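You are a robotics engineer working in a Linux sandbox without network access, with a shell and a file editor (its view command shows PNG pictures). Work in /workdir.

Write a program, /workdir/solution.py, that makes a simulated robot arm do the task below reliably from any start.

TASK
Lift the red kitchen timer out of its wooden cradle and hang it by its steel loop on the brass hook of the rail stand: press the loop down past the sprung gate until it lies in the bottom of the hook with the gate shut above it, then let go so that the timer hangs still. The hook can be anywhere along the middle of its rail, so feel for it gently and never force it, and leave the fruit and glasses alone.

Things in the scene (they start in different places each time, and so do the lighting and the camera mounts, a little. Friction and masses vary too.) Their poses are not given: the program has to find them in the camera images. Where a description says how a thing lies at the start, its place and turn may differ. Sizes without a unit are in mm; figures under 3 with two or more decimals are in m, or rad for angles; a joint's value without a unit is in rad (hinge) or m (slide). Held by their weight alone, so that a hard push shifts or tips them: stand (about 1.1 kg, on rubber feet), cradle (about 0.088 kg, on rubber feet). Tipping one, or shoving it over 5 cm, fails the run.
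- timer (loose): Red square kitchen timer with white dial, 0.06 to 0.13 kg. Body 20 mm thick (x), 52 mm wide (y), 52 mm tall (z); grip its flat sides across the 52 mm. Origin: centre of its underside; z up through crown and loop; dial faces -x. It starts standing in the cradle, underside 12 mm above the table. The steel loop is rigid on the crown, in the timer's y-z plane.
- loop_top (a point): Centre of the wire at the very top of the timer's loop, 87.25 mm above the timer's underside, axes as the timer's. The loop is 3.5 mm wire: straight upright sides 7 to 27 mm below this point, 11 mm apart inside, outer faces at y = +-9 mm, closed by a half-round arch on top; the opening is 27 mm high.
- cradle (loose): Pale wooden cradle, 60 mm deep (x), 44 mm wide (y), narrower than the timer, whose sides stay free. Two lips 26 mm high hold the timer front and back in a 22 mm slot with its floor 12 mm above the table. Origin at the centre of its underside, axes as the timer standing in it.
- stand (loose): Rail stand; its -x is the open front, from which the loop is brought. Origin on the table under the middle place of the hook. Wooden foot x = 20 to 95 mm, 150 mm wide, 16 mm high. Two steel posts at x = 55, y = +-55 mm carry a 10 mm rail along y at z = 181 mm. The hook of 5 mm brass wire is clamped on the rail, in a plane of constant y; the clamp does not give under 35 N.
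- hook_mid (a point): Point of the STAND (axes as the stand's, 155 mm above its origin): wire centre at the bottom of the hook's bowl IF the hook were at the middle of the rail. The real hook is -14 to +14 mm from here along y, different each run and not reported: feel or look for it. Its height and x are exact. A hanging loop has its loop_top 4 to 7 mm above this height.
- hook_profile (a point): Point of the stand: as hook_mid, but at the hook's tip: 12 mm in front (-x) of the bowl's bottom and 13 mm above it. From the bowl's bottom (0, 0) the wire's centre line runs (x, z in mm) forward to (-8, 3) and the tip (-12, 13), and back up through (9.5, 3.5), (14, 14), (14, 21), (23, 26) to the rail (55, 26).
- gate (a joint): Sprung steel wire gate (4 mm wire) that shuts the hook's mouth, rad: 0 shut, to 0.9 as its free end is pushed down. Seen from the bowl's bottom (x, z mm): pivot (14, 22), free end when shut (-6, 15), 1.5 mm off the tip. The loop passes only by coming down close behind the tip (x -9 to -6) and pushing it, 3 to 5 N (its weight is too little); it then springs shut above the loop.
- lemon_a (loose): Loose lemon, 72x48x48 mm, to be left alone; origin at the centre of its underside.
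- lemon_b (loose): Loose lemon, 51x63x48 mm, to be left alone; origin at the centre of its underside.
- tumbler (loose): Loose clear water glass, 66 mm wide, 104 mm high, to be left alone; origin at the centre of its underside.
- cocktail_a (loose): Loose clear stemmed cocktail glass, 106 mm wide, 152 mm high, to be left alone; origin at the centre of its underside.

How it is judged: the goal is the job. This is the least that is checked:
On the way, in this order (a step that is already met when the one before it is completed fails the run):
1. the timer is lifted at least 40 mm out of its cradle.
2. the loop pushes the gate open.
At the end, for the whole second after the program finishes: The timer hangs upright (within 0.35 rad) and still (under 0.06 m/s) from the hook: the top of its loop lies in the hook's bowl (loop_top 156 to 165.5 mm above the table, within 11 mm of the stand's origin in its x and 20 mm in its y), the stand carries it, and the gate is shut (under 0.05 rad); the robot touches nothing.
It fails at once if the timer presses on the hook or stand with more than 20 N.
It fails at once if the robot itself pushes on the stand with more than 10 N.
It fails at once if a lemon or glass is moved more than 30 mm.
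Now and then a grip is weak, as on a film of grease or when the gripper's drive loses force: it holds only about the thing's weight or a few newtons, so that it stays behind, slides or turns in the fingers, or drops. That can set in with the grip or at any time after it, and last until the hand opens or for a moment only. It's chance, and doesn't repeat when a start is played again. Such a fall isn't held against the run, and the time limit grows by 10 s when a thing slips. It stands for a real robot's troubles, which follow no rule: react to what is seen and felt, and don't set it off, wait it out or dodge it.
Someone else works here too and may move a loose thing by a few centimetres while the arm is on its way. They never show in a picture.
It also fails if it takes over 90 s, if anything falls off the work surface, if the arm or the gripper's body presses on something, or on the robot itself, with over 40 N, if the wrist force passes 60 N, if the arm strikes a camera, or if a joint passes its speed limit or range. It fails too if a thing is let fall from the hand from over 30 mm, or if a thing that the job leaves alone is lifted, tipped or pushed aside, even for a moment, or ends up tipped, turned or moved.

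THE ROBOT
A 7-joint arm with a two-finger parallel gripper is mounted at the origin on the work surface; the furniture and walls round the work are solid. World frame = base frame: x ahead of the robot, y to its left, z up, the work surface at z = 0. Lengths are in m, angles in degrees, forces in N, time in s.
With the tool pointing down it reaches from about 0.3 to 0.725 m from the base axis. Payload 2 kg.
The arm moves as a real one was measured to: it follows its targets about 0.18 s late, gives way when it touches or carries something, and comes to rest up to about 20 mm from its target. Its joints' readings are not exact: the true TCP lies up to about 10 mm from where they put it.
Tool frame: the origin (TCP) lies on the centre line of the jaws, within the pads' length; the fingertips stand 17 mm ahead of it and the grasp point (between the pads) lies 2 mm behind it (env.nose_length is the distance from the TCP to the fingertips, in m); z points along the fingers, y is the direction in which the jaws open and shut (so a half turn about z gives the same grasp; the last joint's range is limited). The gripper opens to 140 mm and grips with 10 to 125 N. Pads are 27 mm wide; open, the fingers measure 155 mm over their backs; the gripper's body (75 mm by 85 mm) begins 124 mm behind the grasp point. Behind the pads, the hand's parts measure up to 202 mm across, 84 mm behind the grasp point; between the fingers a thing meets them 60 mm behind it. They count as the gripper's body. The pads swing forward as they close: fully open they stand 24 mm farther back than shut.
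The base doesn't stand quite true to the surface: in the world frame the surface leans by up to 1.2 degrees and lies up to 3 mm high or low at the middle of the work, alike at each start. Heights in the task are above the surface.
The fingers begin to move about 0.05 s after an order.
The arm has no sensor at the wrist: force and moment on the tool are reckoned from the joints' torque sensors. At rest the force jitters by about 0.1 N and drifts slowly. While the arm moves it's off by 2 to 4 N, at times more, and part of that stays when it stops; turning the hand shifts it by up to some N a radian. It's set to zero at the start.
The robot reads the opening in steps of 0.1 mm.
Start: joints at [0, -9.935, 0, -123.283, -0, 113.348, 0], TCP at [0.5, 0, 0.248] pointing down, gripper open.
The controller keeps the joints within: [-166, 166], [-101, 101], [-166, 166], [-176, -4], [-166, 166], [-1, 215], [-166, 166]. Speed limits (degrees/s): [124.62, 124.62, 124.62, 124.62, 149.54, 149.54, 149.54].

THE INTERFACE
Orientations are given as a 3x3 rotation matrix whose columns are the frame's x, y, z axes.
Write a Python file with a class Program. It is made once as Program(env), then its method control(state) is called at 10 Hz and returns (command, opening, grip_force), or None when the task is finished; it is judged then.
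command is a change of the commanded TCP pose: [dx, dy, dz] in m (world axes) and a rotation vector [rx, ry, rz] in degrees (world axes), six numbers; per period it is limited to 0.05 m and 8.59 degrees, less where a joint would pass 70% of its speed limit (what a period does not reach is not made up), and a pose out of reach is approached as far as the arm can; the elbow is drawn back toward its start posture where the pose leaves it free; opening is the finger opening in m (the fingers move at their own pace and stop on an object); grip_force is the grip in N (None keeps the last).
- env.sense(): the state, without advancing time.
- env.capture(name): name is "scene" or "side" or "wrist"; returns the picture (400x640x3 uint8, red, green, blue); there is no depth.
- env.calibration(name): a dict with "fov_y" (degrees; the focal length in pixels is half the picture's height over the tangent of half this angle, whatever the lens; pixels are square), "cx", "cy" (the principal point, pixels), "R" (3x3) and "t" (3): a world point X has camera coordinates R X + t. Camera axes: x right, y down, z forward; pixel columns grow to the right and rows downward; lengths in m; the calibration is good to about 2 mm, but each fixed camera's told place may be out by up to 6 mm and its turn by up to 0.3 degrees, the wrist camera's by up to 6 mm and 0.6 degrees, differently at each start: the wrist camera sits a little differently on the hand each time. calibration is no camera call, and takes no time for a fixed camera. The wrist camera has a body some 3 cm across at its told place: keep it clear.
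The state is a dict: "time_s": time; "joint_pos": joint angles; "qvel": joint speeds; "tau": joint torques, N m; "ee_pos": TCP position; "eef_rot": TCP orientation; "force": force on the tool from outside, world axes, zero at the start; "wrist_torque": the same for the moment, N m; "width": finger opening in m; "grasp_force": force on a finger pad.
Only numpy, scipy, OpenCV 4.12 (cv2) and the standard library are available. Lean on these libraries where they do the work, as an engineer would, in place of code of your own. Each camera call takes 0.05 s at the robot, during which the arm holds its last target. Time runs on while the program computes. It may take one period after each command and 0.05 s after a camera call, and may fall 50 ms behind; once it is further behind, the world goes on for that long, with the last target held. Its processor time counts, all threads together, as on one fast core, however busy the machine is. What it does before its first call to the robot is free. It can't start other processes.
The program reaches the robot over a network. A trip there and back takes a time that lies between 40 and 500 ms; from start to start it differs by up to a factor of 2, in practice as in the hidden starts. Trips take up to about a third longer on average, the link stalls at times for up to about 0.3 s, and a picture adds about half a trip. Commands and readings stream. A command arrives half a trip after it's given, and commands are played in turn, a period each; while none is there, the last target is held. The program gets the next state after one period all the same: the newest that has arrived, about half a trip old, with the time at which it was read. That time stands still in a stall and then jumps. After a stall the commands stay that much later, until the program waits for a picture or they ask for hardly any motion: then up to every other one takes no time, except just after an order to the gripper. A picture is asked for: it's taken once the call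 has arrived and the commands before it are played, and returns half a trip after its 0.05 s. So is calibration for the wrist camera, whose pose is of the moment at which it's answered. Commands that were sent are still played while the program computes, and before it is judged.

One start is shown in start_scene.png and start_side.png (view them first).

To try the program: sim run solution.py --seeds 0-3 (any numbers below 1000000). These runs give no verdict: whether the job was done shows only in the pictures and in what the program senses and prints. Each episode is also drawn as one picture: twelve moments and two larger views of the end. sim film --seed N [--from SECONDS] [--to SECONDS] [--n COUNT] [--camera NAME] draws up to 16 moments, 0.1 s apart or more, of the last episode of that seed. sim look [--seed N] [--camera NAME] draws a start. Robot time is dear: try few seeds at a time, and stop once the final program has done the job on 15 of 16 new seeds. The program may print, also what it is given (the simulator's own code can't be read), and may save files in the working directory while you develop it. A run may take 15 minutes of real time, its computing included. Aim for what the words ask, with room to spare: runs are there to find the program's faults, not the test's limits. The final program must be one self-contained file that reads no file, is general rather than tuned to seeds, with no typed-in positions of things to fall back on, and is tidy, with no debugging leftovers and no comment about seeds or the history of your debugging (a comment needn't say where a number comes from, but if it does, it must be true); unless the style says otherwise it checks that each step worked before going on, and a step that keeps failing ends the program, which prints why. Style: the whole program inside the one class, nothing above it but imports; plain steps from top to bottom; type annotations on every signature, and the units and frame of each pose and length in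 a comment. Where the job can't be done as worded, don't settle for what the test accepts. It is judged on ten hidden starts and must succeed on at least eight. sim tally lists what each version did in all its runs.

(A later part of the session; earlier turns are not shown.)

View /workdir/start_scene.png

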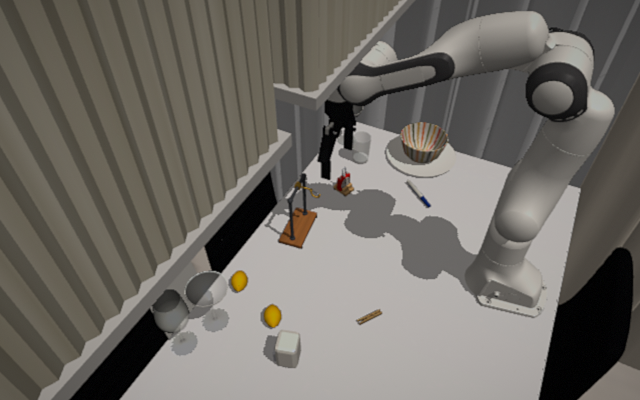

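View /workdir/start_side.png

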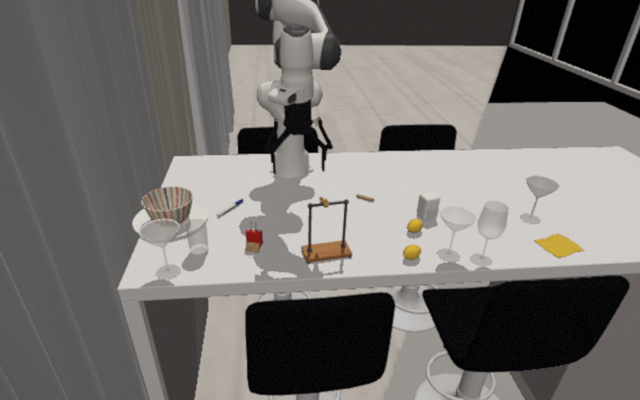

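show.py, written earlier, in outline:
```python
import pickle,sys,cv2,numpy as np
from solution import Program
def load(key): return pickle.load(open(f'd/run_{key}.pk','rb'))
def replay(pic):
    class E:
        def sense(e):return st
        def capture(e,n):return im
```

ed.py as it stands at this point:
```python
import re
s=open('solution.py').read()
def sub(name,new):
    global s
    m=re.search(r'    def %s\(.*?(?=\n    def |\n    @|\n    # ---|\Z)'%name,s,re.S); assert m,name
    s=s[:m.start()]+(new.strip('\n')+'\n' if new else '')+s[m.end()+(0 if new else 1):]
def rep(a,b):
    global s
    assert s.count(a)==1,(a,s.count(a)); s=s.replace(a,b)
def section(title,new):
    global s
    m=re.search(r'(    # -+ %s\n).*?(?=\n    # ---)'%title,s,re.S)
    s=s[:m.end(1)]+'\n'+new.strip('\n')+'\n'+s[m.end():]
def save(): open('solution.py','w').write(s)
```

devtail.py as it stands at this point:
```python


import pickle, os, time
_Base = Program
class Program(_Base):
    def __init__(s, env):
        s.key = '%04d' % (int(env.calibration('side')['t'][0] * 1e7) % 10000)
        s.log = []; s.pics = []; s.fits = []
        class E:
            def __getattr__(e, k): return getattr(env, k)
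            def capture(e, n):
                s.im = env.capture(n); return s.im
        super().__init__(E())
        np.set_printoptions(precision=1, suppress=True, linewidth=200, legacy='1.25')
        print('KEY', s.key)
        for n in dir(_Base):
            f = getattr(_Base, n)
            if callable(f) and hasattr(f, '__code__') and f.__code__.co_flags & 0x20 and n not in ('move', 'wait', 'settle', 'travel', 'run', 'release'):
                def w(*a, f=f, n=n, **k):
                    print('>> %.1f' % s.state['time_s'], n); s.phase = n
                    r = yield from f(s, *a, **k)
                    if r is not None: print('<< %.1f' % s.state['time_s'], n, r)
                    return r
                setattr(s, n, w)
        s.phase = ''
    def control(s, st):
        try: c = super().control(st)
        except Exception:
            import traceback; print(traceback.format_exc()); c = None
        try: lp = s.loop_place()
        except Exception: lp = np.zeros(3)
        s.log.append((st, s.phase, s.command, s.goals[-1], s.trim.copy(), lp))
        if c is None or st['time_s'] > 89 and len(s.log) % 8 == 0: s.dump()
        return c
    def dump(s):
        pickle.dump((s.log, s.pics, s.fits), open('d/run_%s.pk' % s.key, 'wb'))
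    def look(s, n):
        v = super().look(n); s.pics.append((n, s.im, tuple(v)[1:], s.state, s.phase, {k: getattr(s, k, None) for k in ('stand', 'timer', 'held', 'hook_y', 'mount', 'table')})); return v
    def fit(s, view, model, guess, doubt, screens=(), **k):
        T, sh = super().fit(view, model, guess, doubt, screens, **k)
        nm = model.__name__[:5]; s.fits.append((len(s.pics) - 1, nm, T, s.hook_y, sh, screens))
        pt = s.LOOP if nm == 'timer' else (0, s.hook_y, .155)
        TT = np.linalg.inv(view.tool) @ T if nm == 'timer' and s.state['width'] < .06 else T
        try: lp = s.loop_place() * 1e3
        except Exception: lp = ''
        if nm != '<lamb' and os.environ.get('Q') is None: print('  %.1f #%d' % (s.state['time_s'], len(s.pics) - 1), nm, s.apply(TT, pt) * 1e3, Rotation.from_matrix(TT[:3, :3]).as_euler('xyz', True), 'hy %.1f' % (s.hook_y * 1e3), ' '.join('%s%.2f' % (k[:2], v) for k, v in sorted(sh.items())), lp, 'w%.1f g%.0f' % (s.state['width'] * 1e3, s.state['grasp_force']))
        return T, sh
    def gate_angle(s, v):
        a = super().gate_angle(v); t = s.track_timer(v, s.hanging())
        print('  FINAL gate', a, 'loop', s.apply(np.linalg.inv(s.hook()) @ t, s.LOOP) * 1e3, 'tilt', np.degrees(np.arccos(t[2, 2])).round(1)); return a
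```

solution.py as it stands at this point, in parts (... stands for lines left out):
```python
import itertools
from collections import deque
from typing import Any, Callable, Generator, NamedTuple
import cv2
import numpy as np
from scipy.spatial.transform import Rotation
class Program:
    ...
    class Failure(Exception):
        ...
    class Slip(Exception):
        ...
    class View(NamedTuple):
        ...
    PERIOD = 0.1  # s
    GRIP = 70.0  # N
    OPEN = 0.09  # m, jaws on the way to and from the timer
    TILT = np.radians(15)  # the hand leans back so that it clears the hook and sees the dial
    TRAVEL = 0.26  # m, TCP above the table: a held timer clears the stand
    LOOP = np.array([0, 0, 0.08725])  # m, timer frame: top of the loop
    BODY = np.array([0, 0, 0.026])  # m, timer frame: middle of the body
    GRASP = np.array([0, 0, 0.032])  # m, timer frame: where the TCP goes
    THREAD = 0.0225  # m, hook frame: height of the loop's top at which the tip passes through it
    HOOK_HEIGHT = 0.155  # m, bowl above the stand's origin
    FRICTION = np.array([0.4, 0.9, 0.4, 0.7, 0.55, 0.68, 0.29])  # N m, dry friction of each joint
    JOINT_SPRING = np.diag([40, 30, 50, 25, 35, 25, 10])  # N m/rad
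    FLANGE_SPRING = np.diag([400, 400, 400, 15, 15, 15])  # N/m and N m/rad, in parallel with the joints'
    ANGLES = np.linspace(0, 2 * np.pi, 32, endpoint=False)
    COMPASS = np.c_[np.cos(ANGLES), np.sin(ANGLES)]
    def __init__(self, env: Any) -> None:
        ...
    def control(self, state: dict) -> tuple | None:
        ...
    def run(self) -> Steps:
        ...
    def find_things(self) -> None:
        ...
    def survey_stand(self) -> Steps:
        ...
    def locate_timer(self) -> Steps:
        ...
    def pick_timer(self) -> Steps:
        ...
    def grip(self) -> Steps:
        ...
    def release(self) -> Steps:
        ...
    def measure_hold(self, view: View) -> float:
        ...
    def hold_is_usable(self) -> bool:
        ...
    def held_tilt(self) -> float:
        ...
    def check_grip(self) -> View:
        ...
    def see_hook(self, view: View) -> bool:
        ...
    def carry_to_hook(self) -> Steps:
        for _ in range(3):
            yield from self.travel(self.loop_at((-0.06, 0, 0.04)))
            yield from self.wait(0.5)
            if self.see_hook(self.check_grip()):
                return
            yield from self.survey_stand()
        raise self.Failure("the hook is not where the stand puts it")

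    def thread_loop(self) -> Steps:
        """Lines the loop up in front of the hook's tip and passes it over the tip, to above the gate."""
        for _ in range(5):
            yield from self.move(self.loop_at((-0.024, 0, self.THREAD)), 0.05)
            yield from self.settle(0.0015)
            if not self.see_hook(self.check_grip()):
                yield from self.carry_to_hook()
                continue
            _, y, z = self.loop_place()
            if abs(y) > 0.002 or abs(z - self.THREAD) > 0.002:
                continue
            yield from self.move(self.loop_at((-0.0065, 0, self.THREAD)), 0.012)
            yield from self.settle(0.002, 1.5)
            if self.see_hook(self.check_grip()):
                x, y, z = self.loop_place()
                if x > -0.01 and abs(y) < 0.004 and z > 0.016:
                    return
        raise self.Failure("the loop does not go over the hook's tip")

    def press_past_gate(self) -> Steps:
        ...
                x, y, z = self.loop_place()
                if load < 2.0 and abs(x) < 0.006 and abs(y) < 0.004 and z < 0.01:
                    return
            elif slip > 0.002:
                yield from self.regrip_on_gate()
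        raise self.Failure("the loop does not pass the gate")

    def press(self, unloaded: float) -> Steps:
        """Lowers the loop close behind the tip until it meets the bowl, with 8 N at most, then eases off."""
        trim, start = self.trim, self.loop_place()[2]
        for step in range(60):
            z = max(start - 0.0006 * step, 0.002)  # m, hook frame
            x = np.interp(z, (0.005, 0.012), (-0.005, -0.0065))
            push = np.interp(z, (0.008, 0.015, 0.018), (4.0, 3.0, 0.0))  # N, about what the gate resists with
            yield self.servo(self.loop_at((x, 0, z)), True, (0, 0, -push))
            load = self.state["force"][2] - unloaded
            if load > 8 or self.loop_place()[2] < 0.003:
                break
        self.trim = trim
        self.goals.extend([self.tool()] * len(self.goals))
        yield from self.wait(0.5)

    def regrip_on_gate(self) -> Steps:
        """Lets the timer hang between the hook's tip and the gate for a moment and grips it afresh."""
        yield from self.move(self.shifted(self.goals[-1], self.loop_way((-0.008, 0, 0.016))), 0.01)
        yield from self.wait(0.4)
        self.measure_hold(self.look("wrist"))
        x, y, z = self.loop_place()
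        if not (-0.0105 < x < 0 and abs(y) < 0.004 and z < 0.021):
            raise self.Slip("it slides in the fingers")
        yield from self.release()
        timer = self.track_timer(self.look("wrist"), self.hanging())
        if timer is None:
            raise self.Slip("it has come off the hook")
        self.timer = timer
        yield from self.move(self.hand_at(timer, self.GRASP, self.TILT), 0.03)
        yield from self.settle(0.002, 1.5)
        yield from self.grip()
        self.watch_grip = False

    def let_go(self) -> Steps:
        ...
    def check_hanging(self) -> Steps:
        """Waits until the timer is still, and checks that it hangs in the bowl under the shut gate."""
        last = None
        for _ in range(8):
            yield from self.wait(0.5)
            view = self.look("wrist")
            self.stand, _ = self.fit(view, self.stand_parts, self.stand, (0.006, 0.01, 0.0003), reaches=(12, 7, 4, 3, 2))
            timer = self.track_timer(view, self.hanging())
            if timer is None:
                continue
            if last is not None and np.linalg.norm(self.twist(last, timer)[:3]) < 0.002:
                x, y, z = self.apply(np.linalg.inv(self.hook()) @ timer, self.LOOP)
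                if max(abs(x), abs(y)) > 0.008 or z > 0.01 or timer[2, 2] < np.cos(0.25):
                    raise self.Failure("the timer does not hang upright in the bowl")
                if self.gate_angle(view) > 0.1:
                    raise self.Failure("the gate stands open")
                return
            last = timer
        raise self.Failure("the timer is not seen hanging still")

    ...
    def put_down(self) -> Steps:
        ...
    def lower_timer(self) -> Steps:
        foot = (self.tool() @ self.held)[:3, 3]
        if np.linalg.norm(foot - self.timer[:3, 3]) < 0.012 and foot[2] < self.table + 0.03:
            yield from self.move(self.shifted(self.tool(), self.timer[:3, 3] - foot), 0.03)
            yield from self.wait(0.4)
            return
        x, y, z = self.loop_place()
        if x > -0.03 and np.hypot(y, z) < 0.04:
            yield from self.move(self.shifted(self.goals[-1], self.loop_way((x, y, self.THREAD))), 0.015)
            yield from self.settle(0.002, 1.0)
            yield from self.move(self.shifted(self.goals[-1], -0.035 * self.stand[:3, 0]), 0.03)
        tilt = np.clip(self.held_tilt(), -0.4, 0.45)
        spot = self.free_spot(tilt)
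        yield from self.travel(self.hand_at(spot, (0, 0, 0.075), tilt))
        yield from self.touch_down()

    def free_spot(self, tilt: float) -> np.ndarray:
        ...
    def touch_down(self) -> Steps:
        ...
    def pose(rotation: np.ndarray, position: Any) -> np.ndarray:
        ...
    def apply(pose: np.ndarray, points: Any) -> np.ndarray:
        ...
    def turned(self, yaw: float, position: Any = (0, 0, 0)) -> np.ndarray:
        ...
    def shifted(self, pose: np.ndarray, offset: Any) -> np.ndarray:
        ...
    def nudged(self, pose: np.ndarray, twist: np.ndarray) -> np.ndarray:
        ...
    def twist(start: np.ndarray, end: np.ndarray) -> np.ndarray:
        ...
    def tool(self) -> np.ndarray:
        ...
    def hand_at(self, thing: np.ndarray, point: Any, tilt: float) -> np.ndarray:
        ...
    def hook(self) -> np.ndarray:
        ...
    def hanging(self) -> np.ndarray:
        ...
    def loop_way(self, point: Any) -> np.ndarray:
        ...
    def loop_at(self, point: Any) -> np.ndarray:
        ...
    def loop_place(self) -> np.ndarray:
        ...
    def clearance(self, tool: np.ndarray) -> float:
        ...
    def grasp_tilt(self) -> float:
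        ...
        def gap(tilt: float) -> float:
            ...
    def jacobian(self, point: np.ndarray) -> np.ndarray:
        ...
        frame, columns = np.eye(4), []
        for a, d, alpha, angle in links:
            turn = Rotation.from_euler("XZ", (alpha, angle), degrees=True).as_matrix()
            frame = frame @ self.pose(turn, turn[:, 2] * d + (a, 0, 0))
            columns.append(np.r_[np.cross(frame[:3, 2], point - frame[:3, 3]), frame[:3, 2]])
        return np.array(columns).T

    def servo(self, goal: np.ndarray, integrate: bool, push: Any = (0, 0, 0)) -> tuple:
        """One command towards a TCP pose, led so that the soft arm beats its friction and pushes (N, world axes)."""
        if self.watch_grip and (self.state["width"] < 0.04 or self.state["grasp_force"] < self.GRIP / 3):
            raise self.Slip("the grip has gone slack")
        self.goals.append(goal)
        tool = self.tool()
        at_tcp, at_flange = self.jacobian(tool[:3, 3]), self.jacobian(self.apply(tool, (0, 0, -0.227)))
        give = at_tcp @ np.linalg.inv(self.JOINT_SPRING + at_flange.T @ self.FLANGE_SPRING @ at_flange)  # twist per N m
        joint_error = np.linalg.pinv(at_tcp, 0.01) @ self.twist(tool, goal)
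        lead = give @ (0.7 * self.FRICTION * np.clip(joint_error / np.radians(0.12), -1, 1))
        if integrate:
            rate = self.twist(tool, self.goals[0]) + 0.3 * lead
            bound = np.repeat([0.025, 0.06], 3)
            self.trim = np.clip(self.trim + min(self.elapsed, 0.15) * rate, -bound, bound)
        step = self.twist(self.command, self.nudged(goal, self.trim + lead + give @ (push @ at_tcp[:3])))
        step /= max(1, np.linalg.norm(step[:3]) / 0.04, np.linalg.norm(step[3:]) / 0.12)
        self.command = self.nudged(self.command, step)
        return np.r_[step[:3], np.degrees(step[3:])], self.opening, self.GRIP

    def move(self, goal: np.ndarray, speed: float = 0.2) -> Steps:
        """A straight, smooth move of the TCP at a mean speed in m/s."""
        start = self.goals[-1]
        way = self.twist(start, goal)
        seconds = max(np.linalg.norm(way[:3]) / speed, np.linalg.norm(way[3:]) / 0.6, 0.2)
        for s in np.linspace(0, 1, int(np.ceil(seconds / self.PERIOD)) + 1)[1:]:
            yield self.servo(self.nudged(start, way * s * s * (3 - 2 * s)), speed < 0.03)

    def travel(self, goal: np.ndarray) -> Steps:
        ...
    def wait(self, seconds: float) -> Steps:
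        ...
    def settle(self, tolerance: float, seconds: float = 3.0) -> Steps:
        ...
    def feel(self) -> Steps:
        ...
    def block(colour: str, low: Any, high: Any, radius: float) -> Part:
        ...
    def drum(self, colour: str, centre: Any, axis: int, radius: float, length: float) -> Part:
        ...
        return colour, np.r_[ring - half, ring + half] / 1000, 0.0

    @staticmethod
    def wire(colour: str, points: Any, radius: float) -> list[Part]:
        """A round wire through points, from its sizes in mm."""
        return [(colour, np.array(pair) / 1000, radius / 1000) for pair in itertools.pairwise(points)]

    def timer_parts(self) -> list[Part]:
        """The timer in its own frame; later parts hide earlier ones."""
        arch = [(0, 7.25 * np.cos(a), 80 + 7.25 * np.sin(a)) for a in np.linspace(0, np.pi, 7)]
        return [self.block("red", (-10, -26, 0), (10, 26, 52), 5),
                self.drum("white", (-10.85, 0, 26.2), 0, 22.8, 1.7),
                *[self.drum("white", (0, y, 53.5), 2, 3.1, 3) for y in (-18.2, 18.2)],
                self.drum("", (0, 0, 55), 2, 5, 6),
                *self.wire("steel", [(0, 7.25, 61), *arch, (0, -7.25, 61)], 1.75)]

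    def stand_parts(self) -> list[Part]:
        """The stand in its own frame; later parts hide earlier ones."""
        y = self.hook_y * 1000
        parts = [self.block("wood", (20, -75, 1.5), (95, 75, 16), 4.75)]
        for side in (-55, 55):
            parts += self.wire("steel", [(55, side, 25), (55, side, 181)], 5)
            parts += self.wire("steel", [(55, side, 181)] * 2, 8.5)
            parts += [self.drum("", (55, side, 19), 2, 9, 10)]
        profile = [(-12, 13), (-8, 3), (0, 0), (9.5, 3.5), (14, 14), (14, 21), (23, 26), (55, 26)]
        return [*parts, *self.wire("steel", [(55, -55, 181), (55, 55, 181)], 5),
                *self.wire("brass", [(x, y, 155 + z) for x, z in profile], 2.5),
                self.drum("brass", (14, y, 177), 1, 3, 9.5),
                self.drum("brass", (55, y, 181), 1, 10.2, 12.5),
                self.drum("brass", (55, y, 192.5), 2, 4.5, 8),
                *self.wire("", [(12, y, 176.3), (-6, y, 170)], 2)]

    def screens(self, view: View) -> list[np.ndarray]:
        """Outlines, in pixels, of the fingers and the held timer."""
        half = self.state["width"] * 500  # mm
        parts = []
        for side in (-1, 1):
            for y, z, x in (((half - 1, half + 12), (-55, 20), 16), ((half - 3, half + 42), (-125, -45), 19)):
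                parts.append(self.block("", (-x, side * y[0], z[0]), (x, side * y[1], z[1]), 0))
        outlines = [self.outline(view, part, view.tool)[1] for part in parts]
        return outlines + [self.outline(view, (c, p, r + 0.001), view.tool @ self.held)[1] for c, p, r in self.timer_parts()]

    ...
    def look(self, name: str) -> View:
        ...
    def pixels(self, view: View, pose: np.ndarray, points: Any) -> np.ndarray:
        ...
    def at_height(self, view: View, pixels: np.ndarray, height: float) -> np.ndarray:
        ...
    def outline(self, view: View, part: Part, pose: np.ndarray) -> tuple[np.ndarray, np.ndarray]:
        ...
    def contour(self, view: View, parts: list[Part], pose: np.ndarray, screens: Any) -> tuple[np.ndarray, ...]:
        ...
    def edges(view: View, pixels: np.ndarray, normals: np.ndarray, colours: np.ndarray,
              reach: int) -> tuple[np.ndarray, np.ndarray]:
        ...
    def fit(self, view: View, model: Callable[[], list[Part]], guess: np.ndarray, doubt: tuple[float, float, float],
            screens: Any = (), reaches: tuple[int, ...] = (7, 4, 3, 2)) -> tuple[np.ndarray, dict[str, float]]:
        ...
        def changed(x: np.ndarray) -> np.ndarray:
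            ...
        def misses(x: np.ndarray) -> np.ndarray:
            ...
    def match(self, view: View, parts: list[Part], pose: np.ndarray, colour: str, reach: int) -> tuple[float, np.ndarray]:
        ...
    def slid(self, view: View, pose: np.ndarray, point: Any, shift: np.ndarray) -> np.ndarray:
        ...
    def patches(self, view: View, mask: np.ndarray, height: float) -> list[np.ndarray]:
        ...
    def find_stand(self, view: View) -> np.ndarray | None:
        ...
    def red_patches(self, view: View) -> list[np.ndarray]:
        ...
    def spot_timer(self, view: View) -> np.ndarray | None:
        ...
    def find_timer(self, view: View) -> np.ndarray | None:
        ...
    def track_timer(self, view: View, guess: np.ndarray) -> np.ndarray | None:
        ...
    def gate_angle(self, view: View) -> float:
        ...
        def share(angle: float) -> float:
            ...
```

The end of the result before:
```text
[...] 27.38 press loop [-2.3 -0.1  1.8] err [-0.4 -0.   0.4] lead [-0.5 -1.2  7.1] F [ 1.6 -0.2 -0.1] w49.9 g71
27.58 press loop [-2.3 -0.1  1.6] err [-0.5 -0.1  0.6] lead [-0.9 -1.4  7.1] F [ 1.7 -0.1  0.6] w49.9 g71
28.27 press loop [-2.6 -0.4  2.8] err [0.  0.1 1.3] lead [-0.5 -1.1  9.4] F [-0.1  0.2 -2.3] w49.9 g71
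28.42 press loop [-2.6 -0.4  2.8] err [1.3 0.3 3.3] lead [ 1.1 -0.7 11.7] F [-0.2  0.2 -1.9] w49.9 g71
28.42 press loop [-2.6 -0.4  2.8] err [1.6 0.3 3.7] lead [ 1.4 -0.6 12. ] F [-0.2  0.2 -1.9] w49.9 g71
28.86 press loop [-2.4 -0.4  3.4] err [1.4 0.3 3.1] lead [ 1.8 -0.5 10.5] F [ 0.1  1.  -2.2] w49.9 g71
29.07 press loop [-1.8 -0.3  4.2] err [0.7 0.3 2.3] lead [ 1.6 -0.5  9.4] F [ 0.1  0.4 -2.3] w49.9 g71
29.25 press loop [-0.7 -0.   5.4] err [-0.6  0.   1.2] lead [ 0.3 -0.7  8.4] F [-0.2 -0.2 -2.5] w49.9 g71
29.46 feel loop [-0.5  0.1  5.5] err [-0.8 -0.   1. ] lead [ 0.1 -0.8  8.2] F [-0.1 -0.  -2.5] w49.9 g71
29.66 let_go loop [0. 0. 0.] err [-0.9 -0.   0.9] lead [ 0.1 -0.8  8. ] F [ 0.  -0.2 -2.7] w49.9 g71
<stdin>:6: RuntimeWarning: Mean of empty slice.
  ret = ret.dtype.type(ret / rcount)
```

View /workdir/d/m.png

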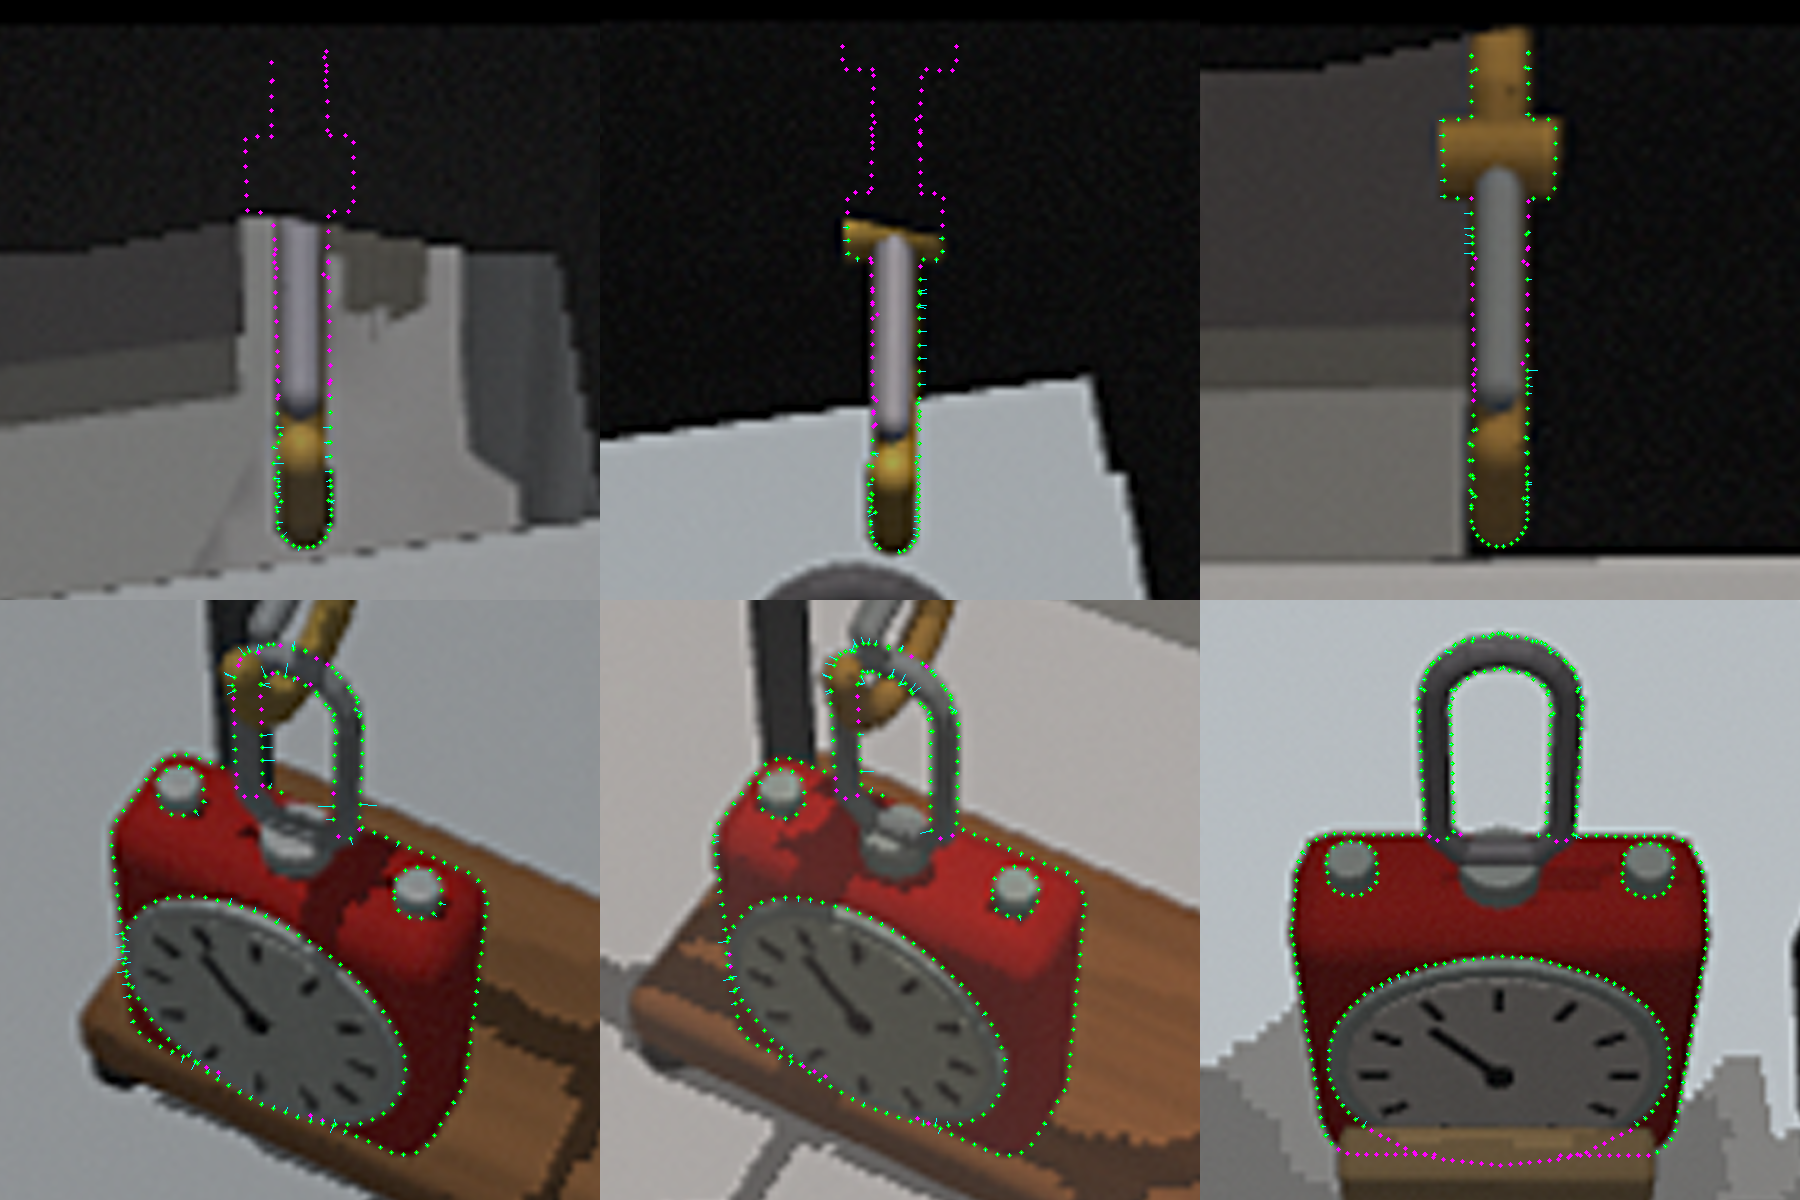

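```bash
cd /workdir; cat > cal.py <<'E'
from show import *
from scipy.optimize import minimize
S=[]
for key,ids in (('2742',(9,10,15)),('3544',(9,10,16)),('1138',(8,9)),('6074',(8,9))):
    log,pics,fits=load(key)
    for i in ids:
        P,v=replay(pics[i]);T=[f for f in fits if f[0]==i and f[1]=='timer'][-1][2]
        S.append([P,v,T,P.apply(v.from_world@T,P.LOOP)[2]*(.9825 if i>12 else .9855)])
d=dict(sx=0,sy=0,top=52,bot=0,r=5,dx=11.7,dz=26.2,dr=22.8,by=18.2,br=3.1,bz=55)
def parts():
    arch = [(0, 7.25 * np.cos(a), 80 + 7.25 * np.sin(a)) for a in np.linspace(0, np.pi, 7)]
    return [P.block("red", (-10+d['sx'], -26+d['sy'], d['bot']), (10-d['sx'], 26-d['sy'], d['top']), d['r']),P.drum("white", (-(10+d['dx'])/2, 0, d['dz']), 0, d['dr'], d['dx']-10),
      *[P.drum("white", (0, y, (52+d['bz'])/2), 2, d['br'], d['bz']-52) for y in (-d['by'], d['by'])],P.drum("", (0, 0, 55), 2, 5, 6),*P.wire("steel", [(0, 7.25, 61), *arch, (0, -7.25, 61)], 1.75)]
def cost(pr=False):
    e=0;z=[]
    for P,v,T,zt in S:
        T,_=P.fit(v,parts,T,(.01,.08,.01),reaches=(2,2))
        X,uv,n,c=P.contour(v,parts(),T,());off,ok=P.edges(v,uv,n,c,2)
        e+=np.where(ok,np.log1p(off**2/.25),2).mean();z.append((P.apply(v.from_world@T,P.LOOP)[2]-zt)*1e3)
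        if pr:print(np.round(z[-1],2),np.degrees(np.arcsin(T[0,2])).round(1),{k:off[ok&(c==k)].mean().round(2) for k in set(c)})
    return e/len(S)+.03*np.mean(z)**2
print(cost(1))
d.update(sy=.35,dr=22.45,by=17.95,top=52.3,dz=26.9,bot=1,bz=55.3,sx=.15)
for step in (.3,.3,.2,.2,.1,.1):
    for k in d:
        v0=d[k];r=[]
        for s in(-step,0,step): d[k]=v0+s;r.append(cost())
        d[k]=round(v0+step*(np.argmin(r)-1),2)
    print(min(r),d)
cost(1)
E
python3 cal.py
```

```text
2.52 0.8 {'white': -0.16, 'red': -0.13, 'steel': 0.39}
2.46 0.3 {'white': -0.19, 'red': -0.16, 'steel': 0.42}
4.79 0.4 {'white': -0.14, 'red': 0.13, 'steel': 0.43}
2.51 1.3 {'white': -0.25, 'red': -0.11, 'steel': 0.15}
2.5 0.2 {'white': -0.28, 'red': -0.05, 'steel': 0.02}
4.8 0.5 {'white': -0.16, 'red': 0.06, 'steel': 0.26}
2.52 0.4 {'white': -0.32, 'red': -0.14, 'steel': 0.05}
2.52 0.8 {'white': -0.31, 'red': -0.11, 'steel': 0.24}
2.53 0.7 {'white': -0.23, 'red': -0.21, 'steel': 0.15}
2.54 0.1 {'white': -0.23, 'red': -0.19, 'steel': 0.16}
0.8376732428789981
0.5165346444650133 {'sx': 0.15, 'sy': 0.35, 'top': 52.0, 'bot': 0.7, 'r': 5.0, 'dx': 11.7, 'dz': 26.6, 'dr': 22.45, 'by': 17.95, 'br': 2.8, 'bz': 55.3}
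0.5126227857081662 {'sx': 0.15, 'sy': 0.35, 'top': 52.0, 'bot': 0.7, 'r': 5.0, 'dx': 11.4, 'dz': 26.6, 'dr': 22.45, 'by': 18.25, 'br': 2.8, 'bz': 55.3}
0.4914778844418111 {'sx': 0.15, 'sy': 0.35, 'top': 52.0, 'bot': 0.9, 'r': 5.0, 'dx': 11.4, 'dz': 26.6, 'dr': 22.45, 'by': 18.05, 'br': 3.0, 'bz': 55.1}
0.48927885268321947 {'sx': 0.15, 'sy': 0.35, 'top': 52.0, 'bot': 0.9, 'r': 5.0, 'dx': 11.4, 'dz': 26.6, 'dr': 22.45, 'by': 18.05, 'br': 3.0, 'bz': 54.9}
0.48927885268321947 {'sx': 0.15, 'sy': 0.35, 'top': 52.0, 'bot': 0.9, 'r': 5.0, 'dx': 11.4, 'dz': 26.6, 'dr': 22.45, 'by': 18.05, 'br': 3.0, 'bz': 54.9}
0.48927885268321947 {'sx': 0.15, 'sy': 0.35, 'top': 52.0, 'bot': 0.9, 'r': 5.0, 'dx': 11.4, 'dz': 26.6, 'dr': 22.45, 'by': 18.05, 'br': 3.0, 'bz': 54.9}
-0.22 0.7 {'white': 0.01, 'red': -0.06, 'steel': 0.41}
-0.29 0.0 {'white': 0.02, 'red': -0.03, 'steel': 0.33}
0.96 0.4 {'white': -0.03, 'red': 0.17, 'steel': 0.32}
-0.03 1.0 {'white': -0.01, 'red': 0.04, 'steel': 0.1}
-0.01 0.1 {'white': -0.07, 'red': 0.06, 'steel': -0.02}
1.04 0.4 {'white': -0.03, 'red': 0.16, 'steel': 0.14}
-0.02 0.1 {'white': -0.09, 'red': 0.03, 'steel': -0.04}
-0.35 0.5 {'white': -0.09, 'red': 0.04, 'steel': 0.16}
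-0.08 0.4 {'white': 0.0, 'red': -0.04, 'steel': 0.06}
0.05 -0.1 {'white': -0.0, 'red': -0.01, 'steel': 0.08}
```

```bash
cd /workdir; python3 - <<'E'
from ed import *
sub('timer_parts','''
    def timer_parts(self) -> list[Part]:
        """The timer in its own frame, sized as its outlines show in pictures; later parts hide earlier ones."""
        arch = [(0, 7.25 * np.cos(a), 80 + 7.25 * np.sin(a)) for a in np.linspace(0, np.pi, 7)]
        return [self.block("red", (-9.85, -25.65, 0.9), (9.85, 25.65, 52), 5),
                self.drum("white", (-10.7, 0, 26.6), 0, 22.45, 1.4),
                *[self.drum("white", (0, y, 53.5), 2, 3, 3) for y in (-18, 18)],
                self.drum("", (0, 0, 55), 2, 5, 6),
                *self.wire("steel", [(0, 7.25, 61), *arch, (0, -7.25, 61)], 1.75)]
''')
rep('(-6, y, 170)], 2)]','(-5, y, 170.3)], 2.8)]')
rep('''        parts = []
        for side in (-1, 1):''','''        parts = [self.block("", (-18, -40, -150), (18, 40, -128), 0)]
        for side in (-1, 1):''')
rep("Outlines, in pixels, of the fingers and the held timer","Outlines, in pixels, of the palm, the fingers and the held timer")
rep("(-0.06, 0, 0.04)","(-0.06, 0, 0.045)")
rep("speed < 0.03)","False)")
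sub('press','''
    def press(self, unloaded: float) -> Steps:
        """Lowers the loop close behind the tip until it meets the bowl or the load passes 8 N, then eases off."""
        trim, z = self.trim, self.loop_place()[2]  # m, hook frame
        for _ in range(70):
            z = max(z - 0.0007, self.loop_place()[2] - 0.007, 0.002)
            x = np.interp(z, (0.004, 0.01), (-0.005, -0.0065))
            yield self.servo(self.loop_at((x, 0, z)), True)
            if self.state["force"][2] - unloaded > 8 or self.loop_place()[2] < 0.0045:
                break
        self.trim = trim
        self.goals.extend([self.tool()] * len(self.goals))
        yield from self.wait(0.5)
''')
rep("integrate: bool, push: Any = (0, 0, 0))","integrate: bool)")
rep("led so that the soft arm beats its friction and pushes (N, world axes).","with a lead that beats the joints' friction and an integral term.")
rep(" + give @ (push @ at_tcp[:3])","")
rep("yield from self.settle(0.002, 1.5)\n            if self.see_hook","yield from self.settle(0.002, 1.0)\n            if self.see_hook")
rep("            if last is not None and np.linalg.norm(self.twist(last, timer)[:3]) < 0.002:","            timer = np.linalg.inv(self.hook()) @ timer  # hook frame\n            if last is not None and np.linalg.norm(self.twist(last, timer)[:3]) < 0.002:")
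rep("self.apply(np.linalg.inv(self.hook()) @ timer, self.LOOP)","self.apply(timer, self.LOOP)")
save()
E
sed -i "s/if nm != '<lamb' and os.environ.get('Q') is None:/if nm != '<lamb':/" devtail.py
cat > go.sh <<'E'
cat solution.py devtail.py $2 > dev.py; sim run dev.py --seeds $1 > d/out_$1.txt; grep -vE '^ +[0-9.]+ #|feel|drawn|printed' d/out_$1.txt | sed 's/(forces smoothed.*limit)//' | awk '/^ *>>/{sub(/^ *>> /,"");printf "%s | ",$0;n=1;next}{if(n)print "";n=0;print}'
E
sh go.sh 4-11
```

```text
seed 4: ran (34.43 s, 0.28 s of it while the program computed)
  peaks : {'wrist_N': 3.76, 'joint_speed': 0.48}
    KEY 1138
0.3 survey_stand | 3.1 locate_timer | 6.5 pick_timer | 10.8 grip | 14.6 carry_to_hook | 18.3 thread_loop | 23.3 press_past_gate | 23.6 press | 28.7 let_go | 31.6 check_hanging | 
      FINAL gate 0.0 loop [-0.4  0.   4. ] tilt 0.5
    The timer hangs on the hook.
seed 5: ran (31.25 s, 0.17 s of it while the program computed)
  peaks : {'wrist_N': 5.19, 'joint_speed': 0.54}
    KEY 6074
0.3 survey_stand | 2.5 locate_timer | 4.5 pick_timer | 8.3 grip | 12.1 carry_to_hook | 14.1 thread_loop | 19.3 press_past_gate | 19.6 press | 25.6 let_go | 28.4 check_hanging | 
      FINAL gate 0.0 loop [ 0.2 -0.4  3.5] tilt 0.9
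    The timer hangs on the hook.
seed 6: ran (32.16 s, 0.33 s of it while the program computed)
  peaks : {'wrist_N': 5.0, 'joint_speed': 0.41}
    KEY 3771
0.3 survey_stand | 2.9 locate_timer | 4.3 pick_timer | 8.0 grip | 11.6 carry_to_hook | 14.3 thread_loop | 19.6 press_past_gate | 19.9 press | 26.4 let_go | 29.2 check_hanging | 
      FINAL gate 0.0 loop [-0.6  0.4  3.9] tilt 1.0
    The timer hangs on the hook.
seed 7: ran (33.38 s, 0.33 s of it while the program computed)
  peaks : {'wrist_N': 4.37, 'joint_speed': 0.56}
    KEY 7936
0.3 survey_stand | 2.7 locate_timer | 5.6 pick_timer | 9.2 grip | 13.1 carry_to_hook | 16.4 thread_loop | 22.2 press_past_gate | 22.5 press | 27.6 let_go | 30.5 check_hanging | 
      FINAL gate 0.0 loop [0.8 1.  2.9] tilt 1.0
    The timer hangs on the hook.
seed 8: ran (33.65 s, 0.39 s of it while the program computed)
  peaks : {'wrist_N': 4.77, 'joint_speed': 0.51}; upsets: ['stand was moved 16 mm at 3.5 s']
    KEY 5995
0.6 survey_stand | 4.1 locate_timer | 7.4 pick_timer | 11.3 grip | 14.9 carry_to_hook | 17.2 thread_loop | 21.9 press_past_gate | 22.3 press | 27.9 let_go | 30.7 check_hanging | 
      FINAL gate 0.0 loop [ 0.9 -0.3  3.3] tilt 0.7
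    The timer hangs on the hook.
seed 9: ran (37.49 s, 0.22 s of it while the program computed)
  peaks : {'wrist_N': 5.08, 'joint_speed': 0.42}; upsets: ['stand was moved 22 mm at 2.1 s']
    KEY 7194
0.7 survey_stand | 4.0 locate_timer | 6.6 pick_timer | 10.6 grip | 16.4 carry_to_hook | 19.0 thread_loop | 24.7 press_past_gate | 25.0 press | 31.5 let_go | 34.3 check_hanging | 
      FINAL gate 0.0 loop [-1.5  0.   4.9] tilt 1.2
    The timer hangs on the hook.
seed 10: ran (36.54 s, 0.28 s of it while the program computed)
  peaks : {'wrist_N': 3.67, 'joint_speed': 0.57}
    KEY 1279
0.5 survey_stand | 3.5 locate_timer | 6.5 pick_timer | 10.8 grip | 14.7 carry_to_hook | 18.1 thread_loop | 24.5 press_past_gate | 24.8 press | 30.8 let_go | 33.6 check_hanging | 
      FINAL gate 0.0 loop [-0.1 -0.1  3.6] tilt 1.1
    The timer hangs on the hook.
seed 11: ran (32.31 s, 0.28 s of it while the program computed)
  peaks : {'wrist_N': 5.24, 'joint_speed': 0.42}
    KEY 2163
0.3 survey_stand | 3.0 locate_timer | 5.3 pick_timer | 9.3 grip | 13.0 carry_to_hook | 15.2 thread_loop | 20.3 press_past_gate | 20.6 press | 26.6 let_go | 29.4 check_hanging | 
      FINAL gate 0.0 loop [-0.5  0.3  4. ] tilt 0.9
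    The timer hangs on the hook.
8 run
```

```bash
cd /workdir; cat > pr.py <<'E'
from show import *
import re
for key in re.findall(r'KEY (\d+)',open(sys.argv[1]).read()):
    log,_,_=load(key);L=[l for l in log if l[1]=='press'];F=np.array([l[0]['force'] for l in L]);lp=np.array([l[5] for l in L])*1e3;F=F-F[0]
    print(key,'start',lp[0],'x at z=18,15,12,9,6',np.array([lp[np.argmax(lp[:,2]<z),0] for z in (18,15,12,9,6)]),'zmin %.1f'%lp[:,2].min(),'Fz max %.1f'%F[:,2].max(),'Fx',np.array([F[:,0].min(),F[:,0].max()]),'|y| %.1f'%abs(lp[:,1]).max())
E
python3 pr.py d/out_4-11.txt; grep '<<' d/out_4-11.txt | awk '{printf "%.1f ",$4}'; echo; python3 show.py 7194 log 10.5 13.5; python3 show.py 2163 log 20.5 26 2
```

```bash
cd /workdir; ls -t pics | head -8; python3 -c "
import cv2,glob,numpy as np,os
f=sorted(glob.glob('pics/film_*'),key=os.path.getmtime)[-8:]
im=[cv2.resize(cv2.imread(x)[825:1125,150:450],(450,450),interpolation=cv2.INTER_CUBIC)[::-1,::-1] for x in f]
cv2.imwrite('d/m.png',np.vstack([np.hstack(im[:4]),np.hstack(im[4:])]))"
```

View /workdir/d/m.png

```text
1138 start [-5.8 -0.4 23.7] x at z=18,15,12,9,6 [-7.  -6.  -5.4 -5.7 -4.6] zmin 4.3 Fz max 2.5 Fx [-2.2  2.1] |y| 0.6
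6074 start [-7.3 -0.2 23.4] x at z=18,15,12,9,6 [-4.8 -4.1 -5.3 -6.8 -4.7] zmin 4.2 Fz max 3.9 Fx [-1.4  1.7] |y| 0.8
3771 start [-7.9 -0.5 24.3] x at z=18,15,12,9,6 [-4.7 -4.  -5.2 -6.6 -4.4] zmin 3.9 Fz max 3.4 Fx [-3.4  0.1] |y| 0.5
7936 start [-7.7 -0.5 23.5] x at z=18,15,12,9,6 [-4.7 -3.9 -4.6 -6.4 -5.1] zmin 4.1 Fz max 5.7 Fx [-2.2  1.3] |y| 0.8
5995 start [-7.3 -1.  23.8] x at z=18,15,12,9,6 [-6.8 -4.8 -5.9 -5.9 -4.6] zmin 4.2 Fz max 4.2 Fx [-1.   3.4] |y| 1.9
7194 start [-6.5  1.3 22.8] x at z=18,15,12,9,6 [-5.3 -4.3 -4.7 -5.9 -5.1] zmin 4.0 Fz max 4.0 Fx [-4.3  1.6] |y| 1.3
1279 start [-6.3 -0.6 22.6] x at z=18,15,12,9,6 [-5.2 -4.7 -6.9 -6.9 -4.5] zmin 4.2 Fz max 2.5 Fx [-2.8  1. ] |y| 1.5
2163 start [-7.2 -0.7 23.4] x at z=18,15,12,9,6 [-4.7 -4.  -5.2 -6.7 -4.7] zmin 4.2 Fz max 5.1 Fx [-2.6  1. ] |y| 0.9
0.2 -2.0 -0.6 -2.1 0.1 -0.6 -0.7 0.3 -2.5 -2.2 -1.0 -0.4 -1.2 -1.4 -1.6 -1.6 
10.68 grip loop [0. 0. 0.] err [ 0.1 -1.5 -0.7] lead [ 5.6 -5.2  1.4] F [-1.  -0.2 -1.5] w90.0 g0
10.76 grip loop [0. 0. 0.] err [ 0.1 -1.3 -0.7] lead [ 5.6 -4.9  1.4] F [-1.  -0.3 -1.1] w90.0 g0
10.88 grip loop [0. 0. 0.] err [ 0.1 -1.3 -0.7] lead [ 5.6 -4.9  1.4] F [-1.  -0.1 -1.4] w80.1 g0
10.97 grip loop [0. 0. 0.] err [-0.  -0.8 -0.8] lead [ 5.  -3.8  1.2] F [-0.7 -0.2 -0.6] w55.2 g0
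11.07 grip loop [0. 0. 0.] err [-1.3  0.2 -2.1] lead [ 1.6 -1.4 -0.4] F [-1.  -0.9 -2.6] w49.6 g71
11.18 grip loop [0. 0. 0.] err [-1.   0.5 -1.7] lead [ 2.  -0.8  0. ] F [-1.3 -0.7 -2.2] w49.6 g71
11.26 grip loop [0. 0. 0.] err [-0.9  0.5 -1.6] lead [ 2.  -0.7  0.1] F [-1.5 -0.7 -1.8] w50.5 g47
11.38 grip loop [0. 0. 0.] err [-0.8  0.4 -1.4] lead [ 2.1 -0.9  0.3] F [-1.  -0.8 -1.8] w51.0 g29
11.47 grip loop [0. 0. 0.] err [-0.9  0.3 -1.3] lead [ 2.  -1.1  0.4] F [-1.5 -1.  -1.5] w51.0 g29
11.57 grip loop [0. 0. 0.] err [-0.9  0.1 -1.3] lead [ 2.  -1.3  0.4] F [-1.3 -0.9 -1.9] w51.0 g29
11.68 grip loop [0. 0. 0.] err [-1.  -0.1 -1.3] lead [ 1.9 -1.6  0.4] F [-1.2 -0.9 -1.7] w51.0 g29
11.77 grip loop [0. 0. 0.] err [-1.  -0.2 -1.3] lead [ 1.8 -1.8  0.4] F [-1.4 -1.2 -2. ] w51.0 g29
11.88 grip loop [0. 0. 0.] err [-1.  -0.1 -1.3] lead [ 1.8 -1.7  0.4] F [-1.4 -1.2 -2.1] w51.0 g29
11.97 grip loop [0. 0. 0.] err [-0.9 -0.  -1.3] lead [ 1.8 -1.5  0.4] F [-1.5 -1.5 -1.2] w59.0 g0
12.07 grip loop [0. 0. 0.] err [-0.9  0.1 -1.3] lead [ 1.9 -1.3  0.4] F [-1.6 -1.6 -1.5] w83.8 g0
12.18 grip loop [0. 0. 0.] err [-0.9  0.2 -1.3] lead [ 2.  -0.9  0.4] F [-1.  -1.4 -1.2] w90.0 g0
12.27 grip loop [0. 0. 0.] err [-0.9  0.3 -1.3] lead [ 2.1 -0.7  0.4] F [-1.1 -1.2 -1.4] w90.0 g0
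12.38 grip loop [0. 0. 0.] err [-0.9  0.4 -1.4] lead [ 2.1 -0.5  0.4] F [-0.9 -1.2 -1.3] w90.0 g0
12.47 grip loop [0. 0. 0.] err [-0.9  0.3 -1.4] lead [ 2.1 -0.5  0.4] F [-1.1 -1.1 -1.2] w90.0 g0
12.57 grip loop [0. 0. 0.] err [-0.9  0.2 -1.4] lead [ 2.1 -0.6  0.4] F [-0.9 -1.4 -1.1] w90.0 g0
12.66 grip loop [0. 0. 0.] err [-0.9  0.2 -1.4] lead [ 2.1 -0.6  0.4] F [-1.  -1.5 -1. ] w90.0 g0
12.77 grip loop [0. 0. 0.] err [-0.9  0.1 -1.4] lead [ 2.1 -0.6  0.4] F [-0.9 -1.6 -1.2] w84.0 g0
12.87 grip loop [0. 0. 0.] err [-0.9  0.1 -1.4] lead [ 2.1 -0.5  0.4] F [-0.9 -1.6 -1.3] w59.3 g0
12.97 grip loop [0. 0. 0.] err [-1.8  0.2 -2.4] lead [ 0.4 -0.1 -0.8] F [-0.7 -2.1 -0.7] w49.6 g71
13.06 grip loop [0. 0. 0.] err [-1.5  0.2 -1.8] lead [ 0.8 -0.  -0.2] F [-1.  -1.6  1.7] w49.6 g71
13.17 grip loop [0. 0. 0.] err [-1.5  0.2 -1.8] lead [ 0.8  0.  -0.2] F [-1.1 -1.9  0.7] w49.6 g71
13.27 grip loop [0. 0. 0.] err [-1.5  0.2 -1.9] lead [ 0.8  0.1 -0.2] F [-1.3 -1.9  0.3] w49.6 g71
13.37 grip loop [0. 0. 0.] err [-1.5  0.3 -1.9] lead [ 0.8  0.2 -0.2] F [-1.3 -1.9  0.3] w49.6 g71
13.47 grip loop [0. 0. 0.] err [-1.5  0.3 -1.9] lead [ 0.8  0.2 -0.2] F [-1.4 -1.8  0.2] w49.6 g71
20.57 press loop [-7.2 -0.7 23.4] err [ 0.2  1.  -0.7] lead [4.9 4.7 2.4] F [-0.1 -1.8 -1.5] w49.9 g70
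20.76 press loop [-7.2 -0.9 23.4] err [ 0.1  1.2 -2.1] lead [7.6 5.9 1. ] F [-0.2 -1.5 -1.4] w49.9 g70
20.96 press loop [-6.9 -0.8 23.2] err [-0.1  1.1 -3.3] lead [ 8.4  6.4 -0.6] F [-1.  -1.1 -1.3] w49.9 g70
21.15 press loop [-6.4 -0.3 21.7] err [-0.3  0.4 -3.2] lead [ 6.2  4.4 -1.9] F [-0.9 -0.1 -0.4] w49.9 g70
21.36 press loop [-6.2 -0.  19.9] err [-0.3  0.  -2.8] lead [ 6.6  2.8 -1.6] F [-0.4 -0.6 -0.2] w49.9 g70
21.56 press loop [-5.7  0.1 18.8] err [-0.8 -0.3 -3.1] lead [ 6.3  2.  -2.1] F [-1.8 -1.2  1.4] w49.9 g70
21.77 press loop [-5.3 -0.  18.9] err [-1.2 -0.3 -4.6] lead [ 5.8  1.7 -4.1] F [-2.1 -0.6  1.2] w49.9 g70
21.96 press loop [-4.9 -0.2 18.3] err [-1.8 -0.2 -5.4] lead [ 4.8  2.6 -5.5] F [-2.8 -0.4  1.5] w49.9 g70
22.17 press loop [-4.6 -0.1 17.1] err [-2.2 -0.3 -5.6] lead [ 3.8  3.  -6.4] F [-2.  -1.1  2. ] w49.9 g70
22.37 press loop [-4.2 -0.1 16. ] err [-2.7 -0.4 -5.9] lead [ 3.3  1.9 -7.5] F [-1.5 -1.3  2.7] w49.9 g70
22.57 press loop [-4.  -0.1 14.9] err [-2.6 -0.6 -6.2] lead [ 2.9  1.5 -8.5] F [-1.4 -1.   2.8] w49.9 g70
22.77 press loop [-4.3 -0.2 13.2] err [-2.  -0.2 -5.9] lead [ 2.4  3.5 -9.1] F [-1.  -0.8  3.6] w49.9 g70
22.97 press loop [-5.2 -0.1 10.6] err [-0.6  0.1 -4.8] lead [ 4.9  4.2 -8. ] F [-1.1 -2.1  3.1] w49.9 g70
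23.17 press loop [-5.8  0.4  6.1] err [ 0.6 -0.3 -1.7] lead [ 6.9  1.9 -4.2] F [ 0.9 -2.5  1.2] w49.9 g70
23.37 press loop [-3.9 -0.   4.7] err [-1.4 -0.4 -1.6] lead [ 2.5  1.  -4.1] F [-0.1 -1.8  1.3] w49.9 g70
23.55 press loop [-3.3 -0.   4.4] err [0. 0. 0.] lead [4.6 1.8 4.4] F [-0.6 -1.9  1.8] w49.9 g70
23.77 press loop [-3.  -0.   4.2] err [-0.3  0.1  0.2] lead [2.5 2.3 5.5] F [-1.  -1.3  2.6] w49.9 g70
23.96 press loop [-2.7 -0.4  4.5] err [-0.7  0.3 -0.1] lead [1.6 2.6 5. ] F [-0.9 -1.1 -0.5] w49.9 g70
24.42 press loop [-2.2  0.4  4.3] err [0.3 0.1 1.1] lead [3.4 2.2 7.2] F [-0.8 -1.1 -0.4] w49.9 g70
24.62 press loop [-2.2  0.4  4.3] err [ 1.3 -0.   2.2] lead [4.5 1.7 8.5] F [-1.  -1.2 -0.4] w49.9 g70
24.82 press loop [-1.5  0.1  5. ] err [ 0.4 -0.   1.5] lead [3.6 1.8 7.8] F [-1.4 -1.5 -2. ] w49.9 g70
25.01 press loop [-0.  -0.4  6.4] err [-1.3  0.1  0.1] lead [1.3 1.7 6.1] F [-0.6 -2.  -2.5] w49.9 g70
25.20 press loop [ 0.3 -0.4  6.8] err [-1.6 -0.  -0.2] lead [0.1 1.3 5.7] F [-0.2 -2.5 -2.7] w49.9 g70
25.41 press loop [ 0.2 -0.1  6.7] err [-1.5 -0.3 -0.2] lead [-0.1  0.7  5.7] F [-0.3 -2.9 -2.6] w49.9 g70
25.61 press loop [0.2 0.1 6.7] err [-1.4 -0.5 -0.2] lead [-0.5  0.2  5.7] F [-0.4 -3.1 -2.4] w49.9 g70
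25.81 press loop [0.2 0.1 6.7] err [-1.4 -0.5 -0.2] lead [-0.9  0.   5.8] F [-0.2 -3.1 -2.3] w49.9 g70
```

```text
film_17_11.png
film_17_10.png
film_17_9.png
film_17_8.png
film_17_7.png
film_17_6.png
film_17_5.png
film_17_4.png
```

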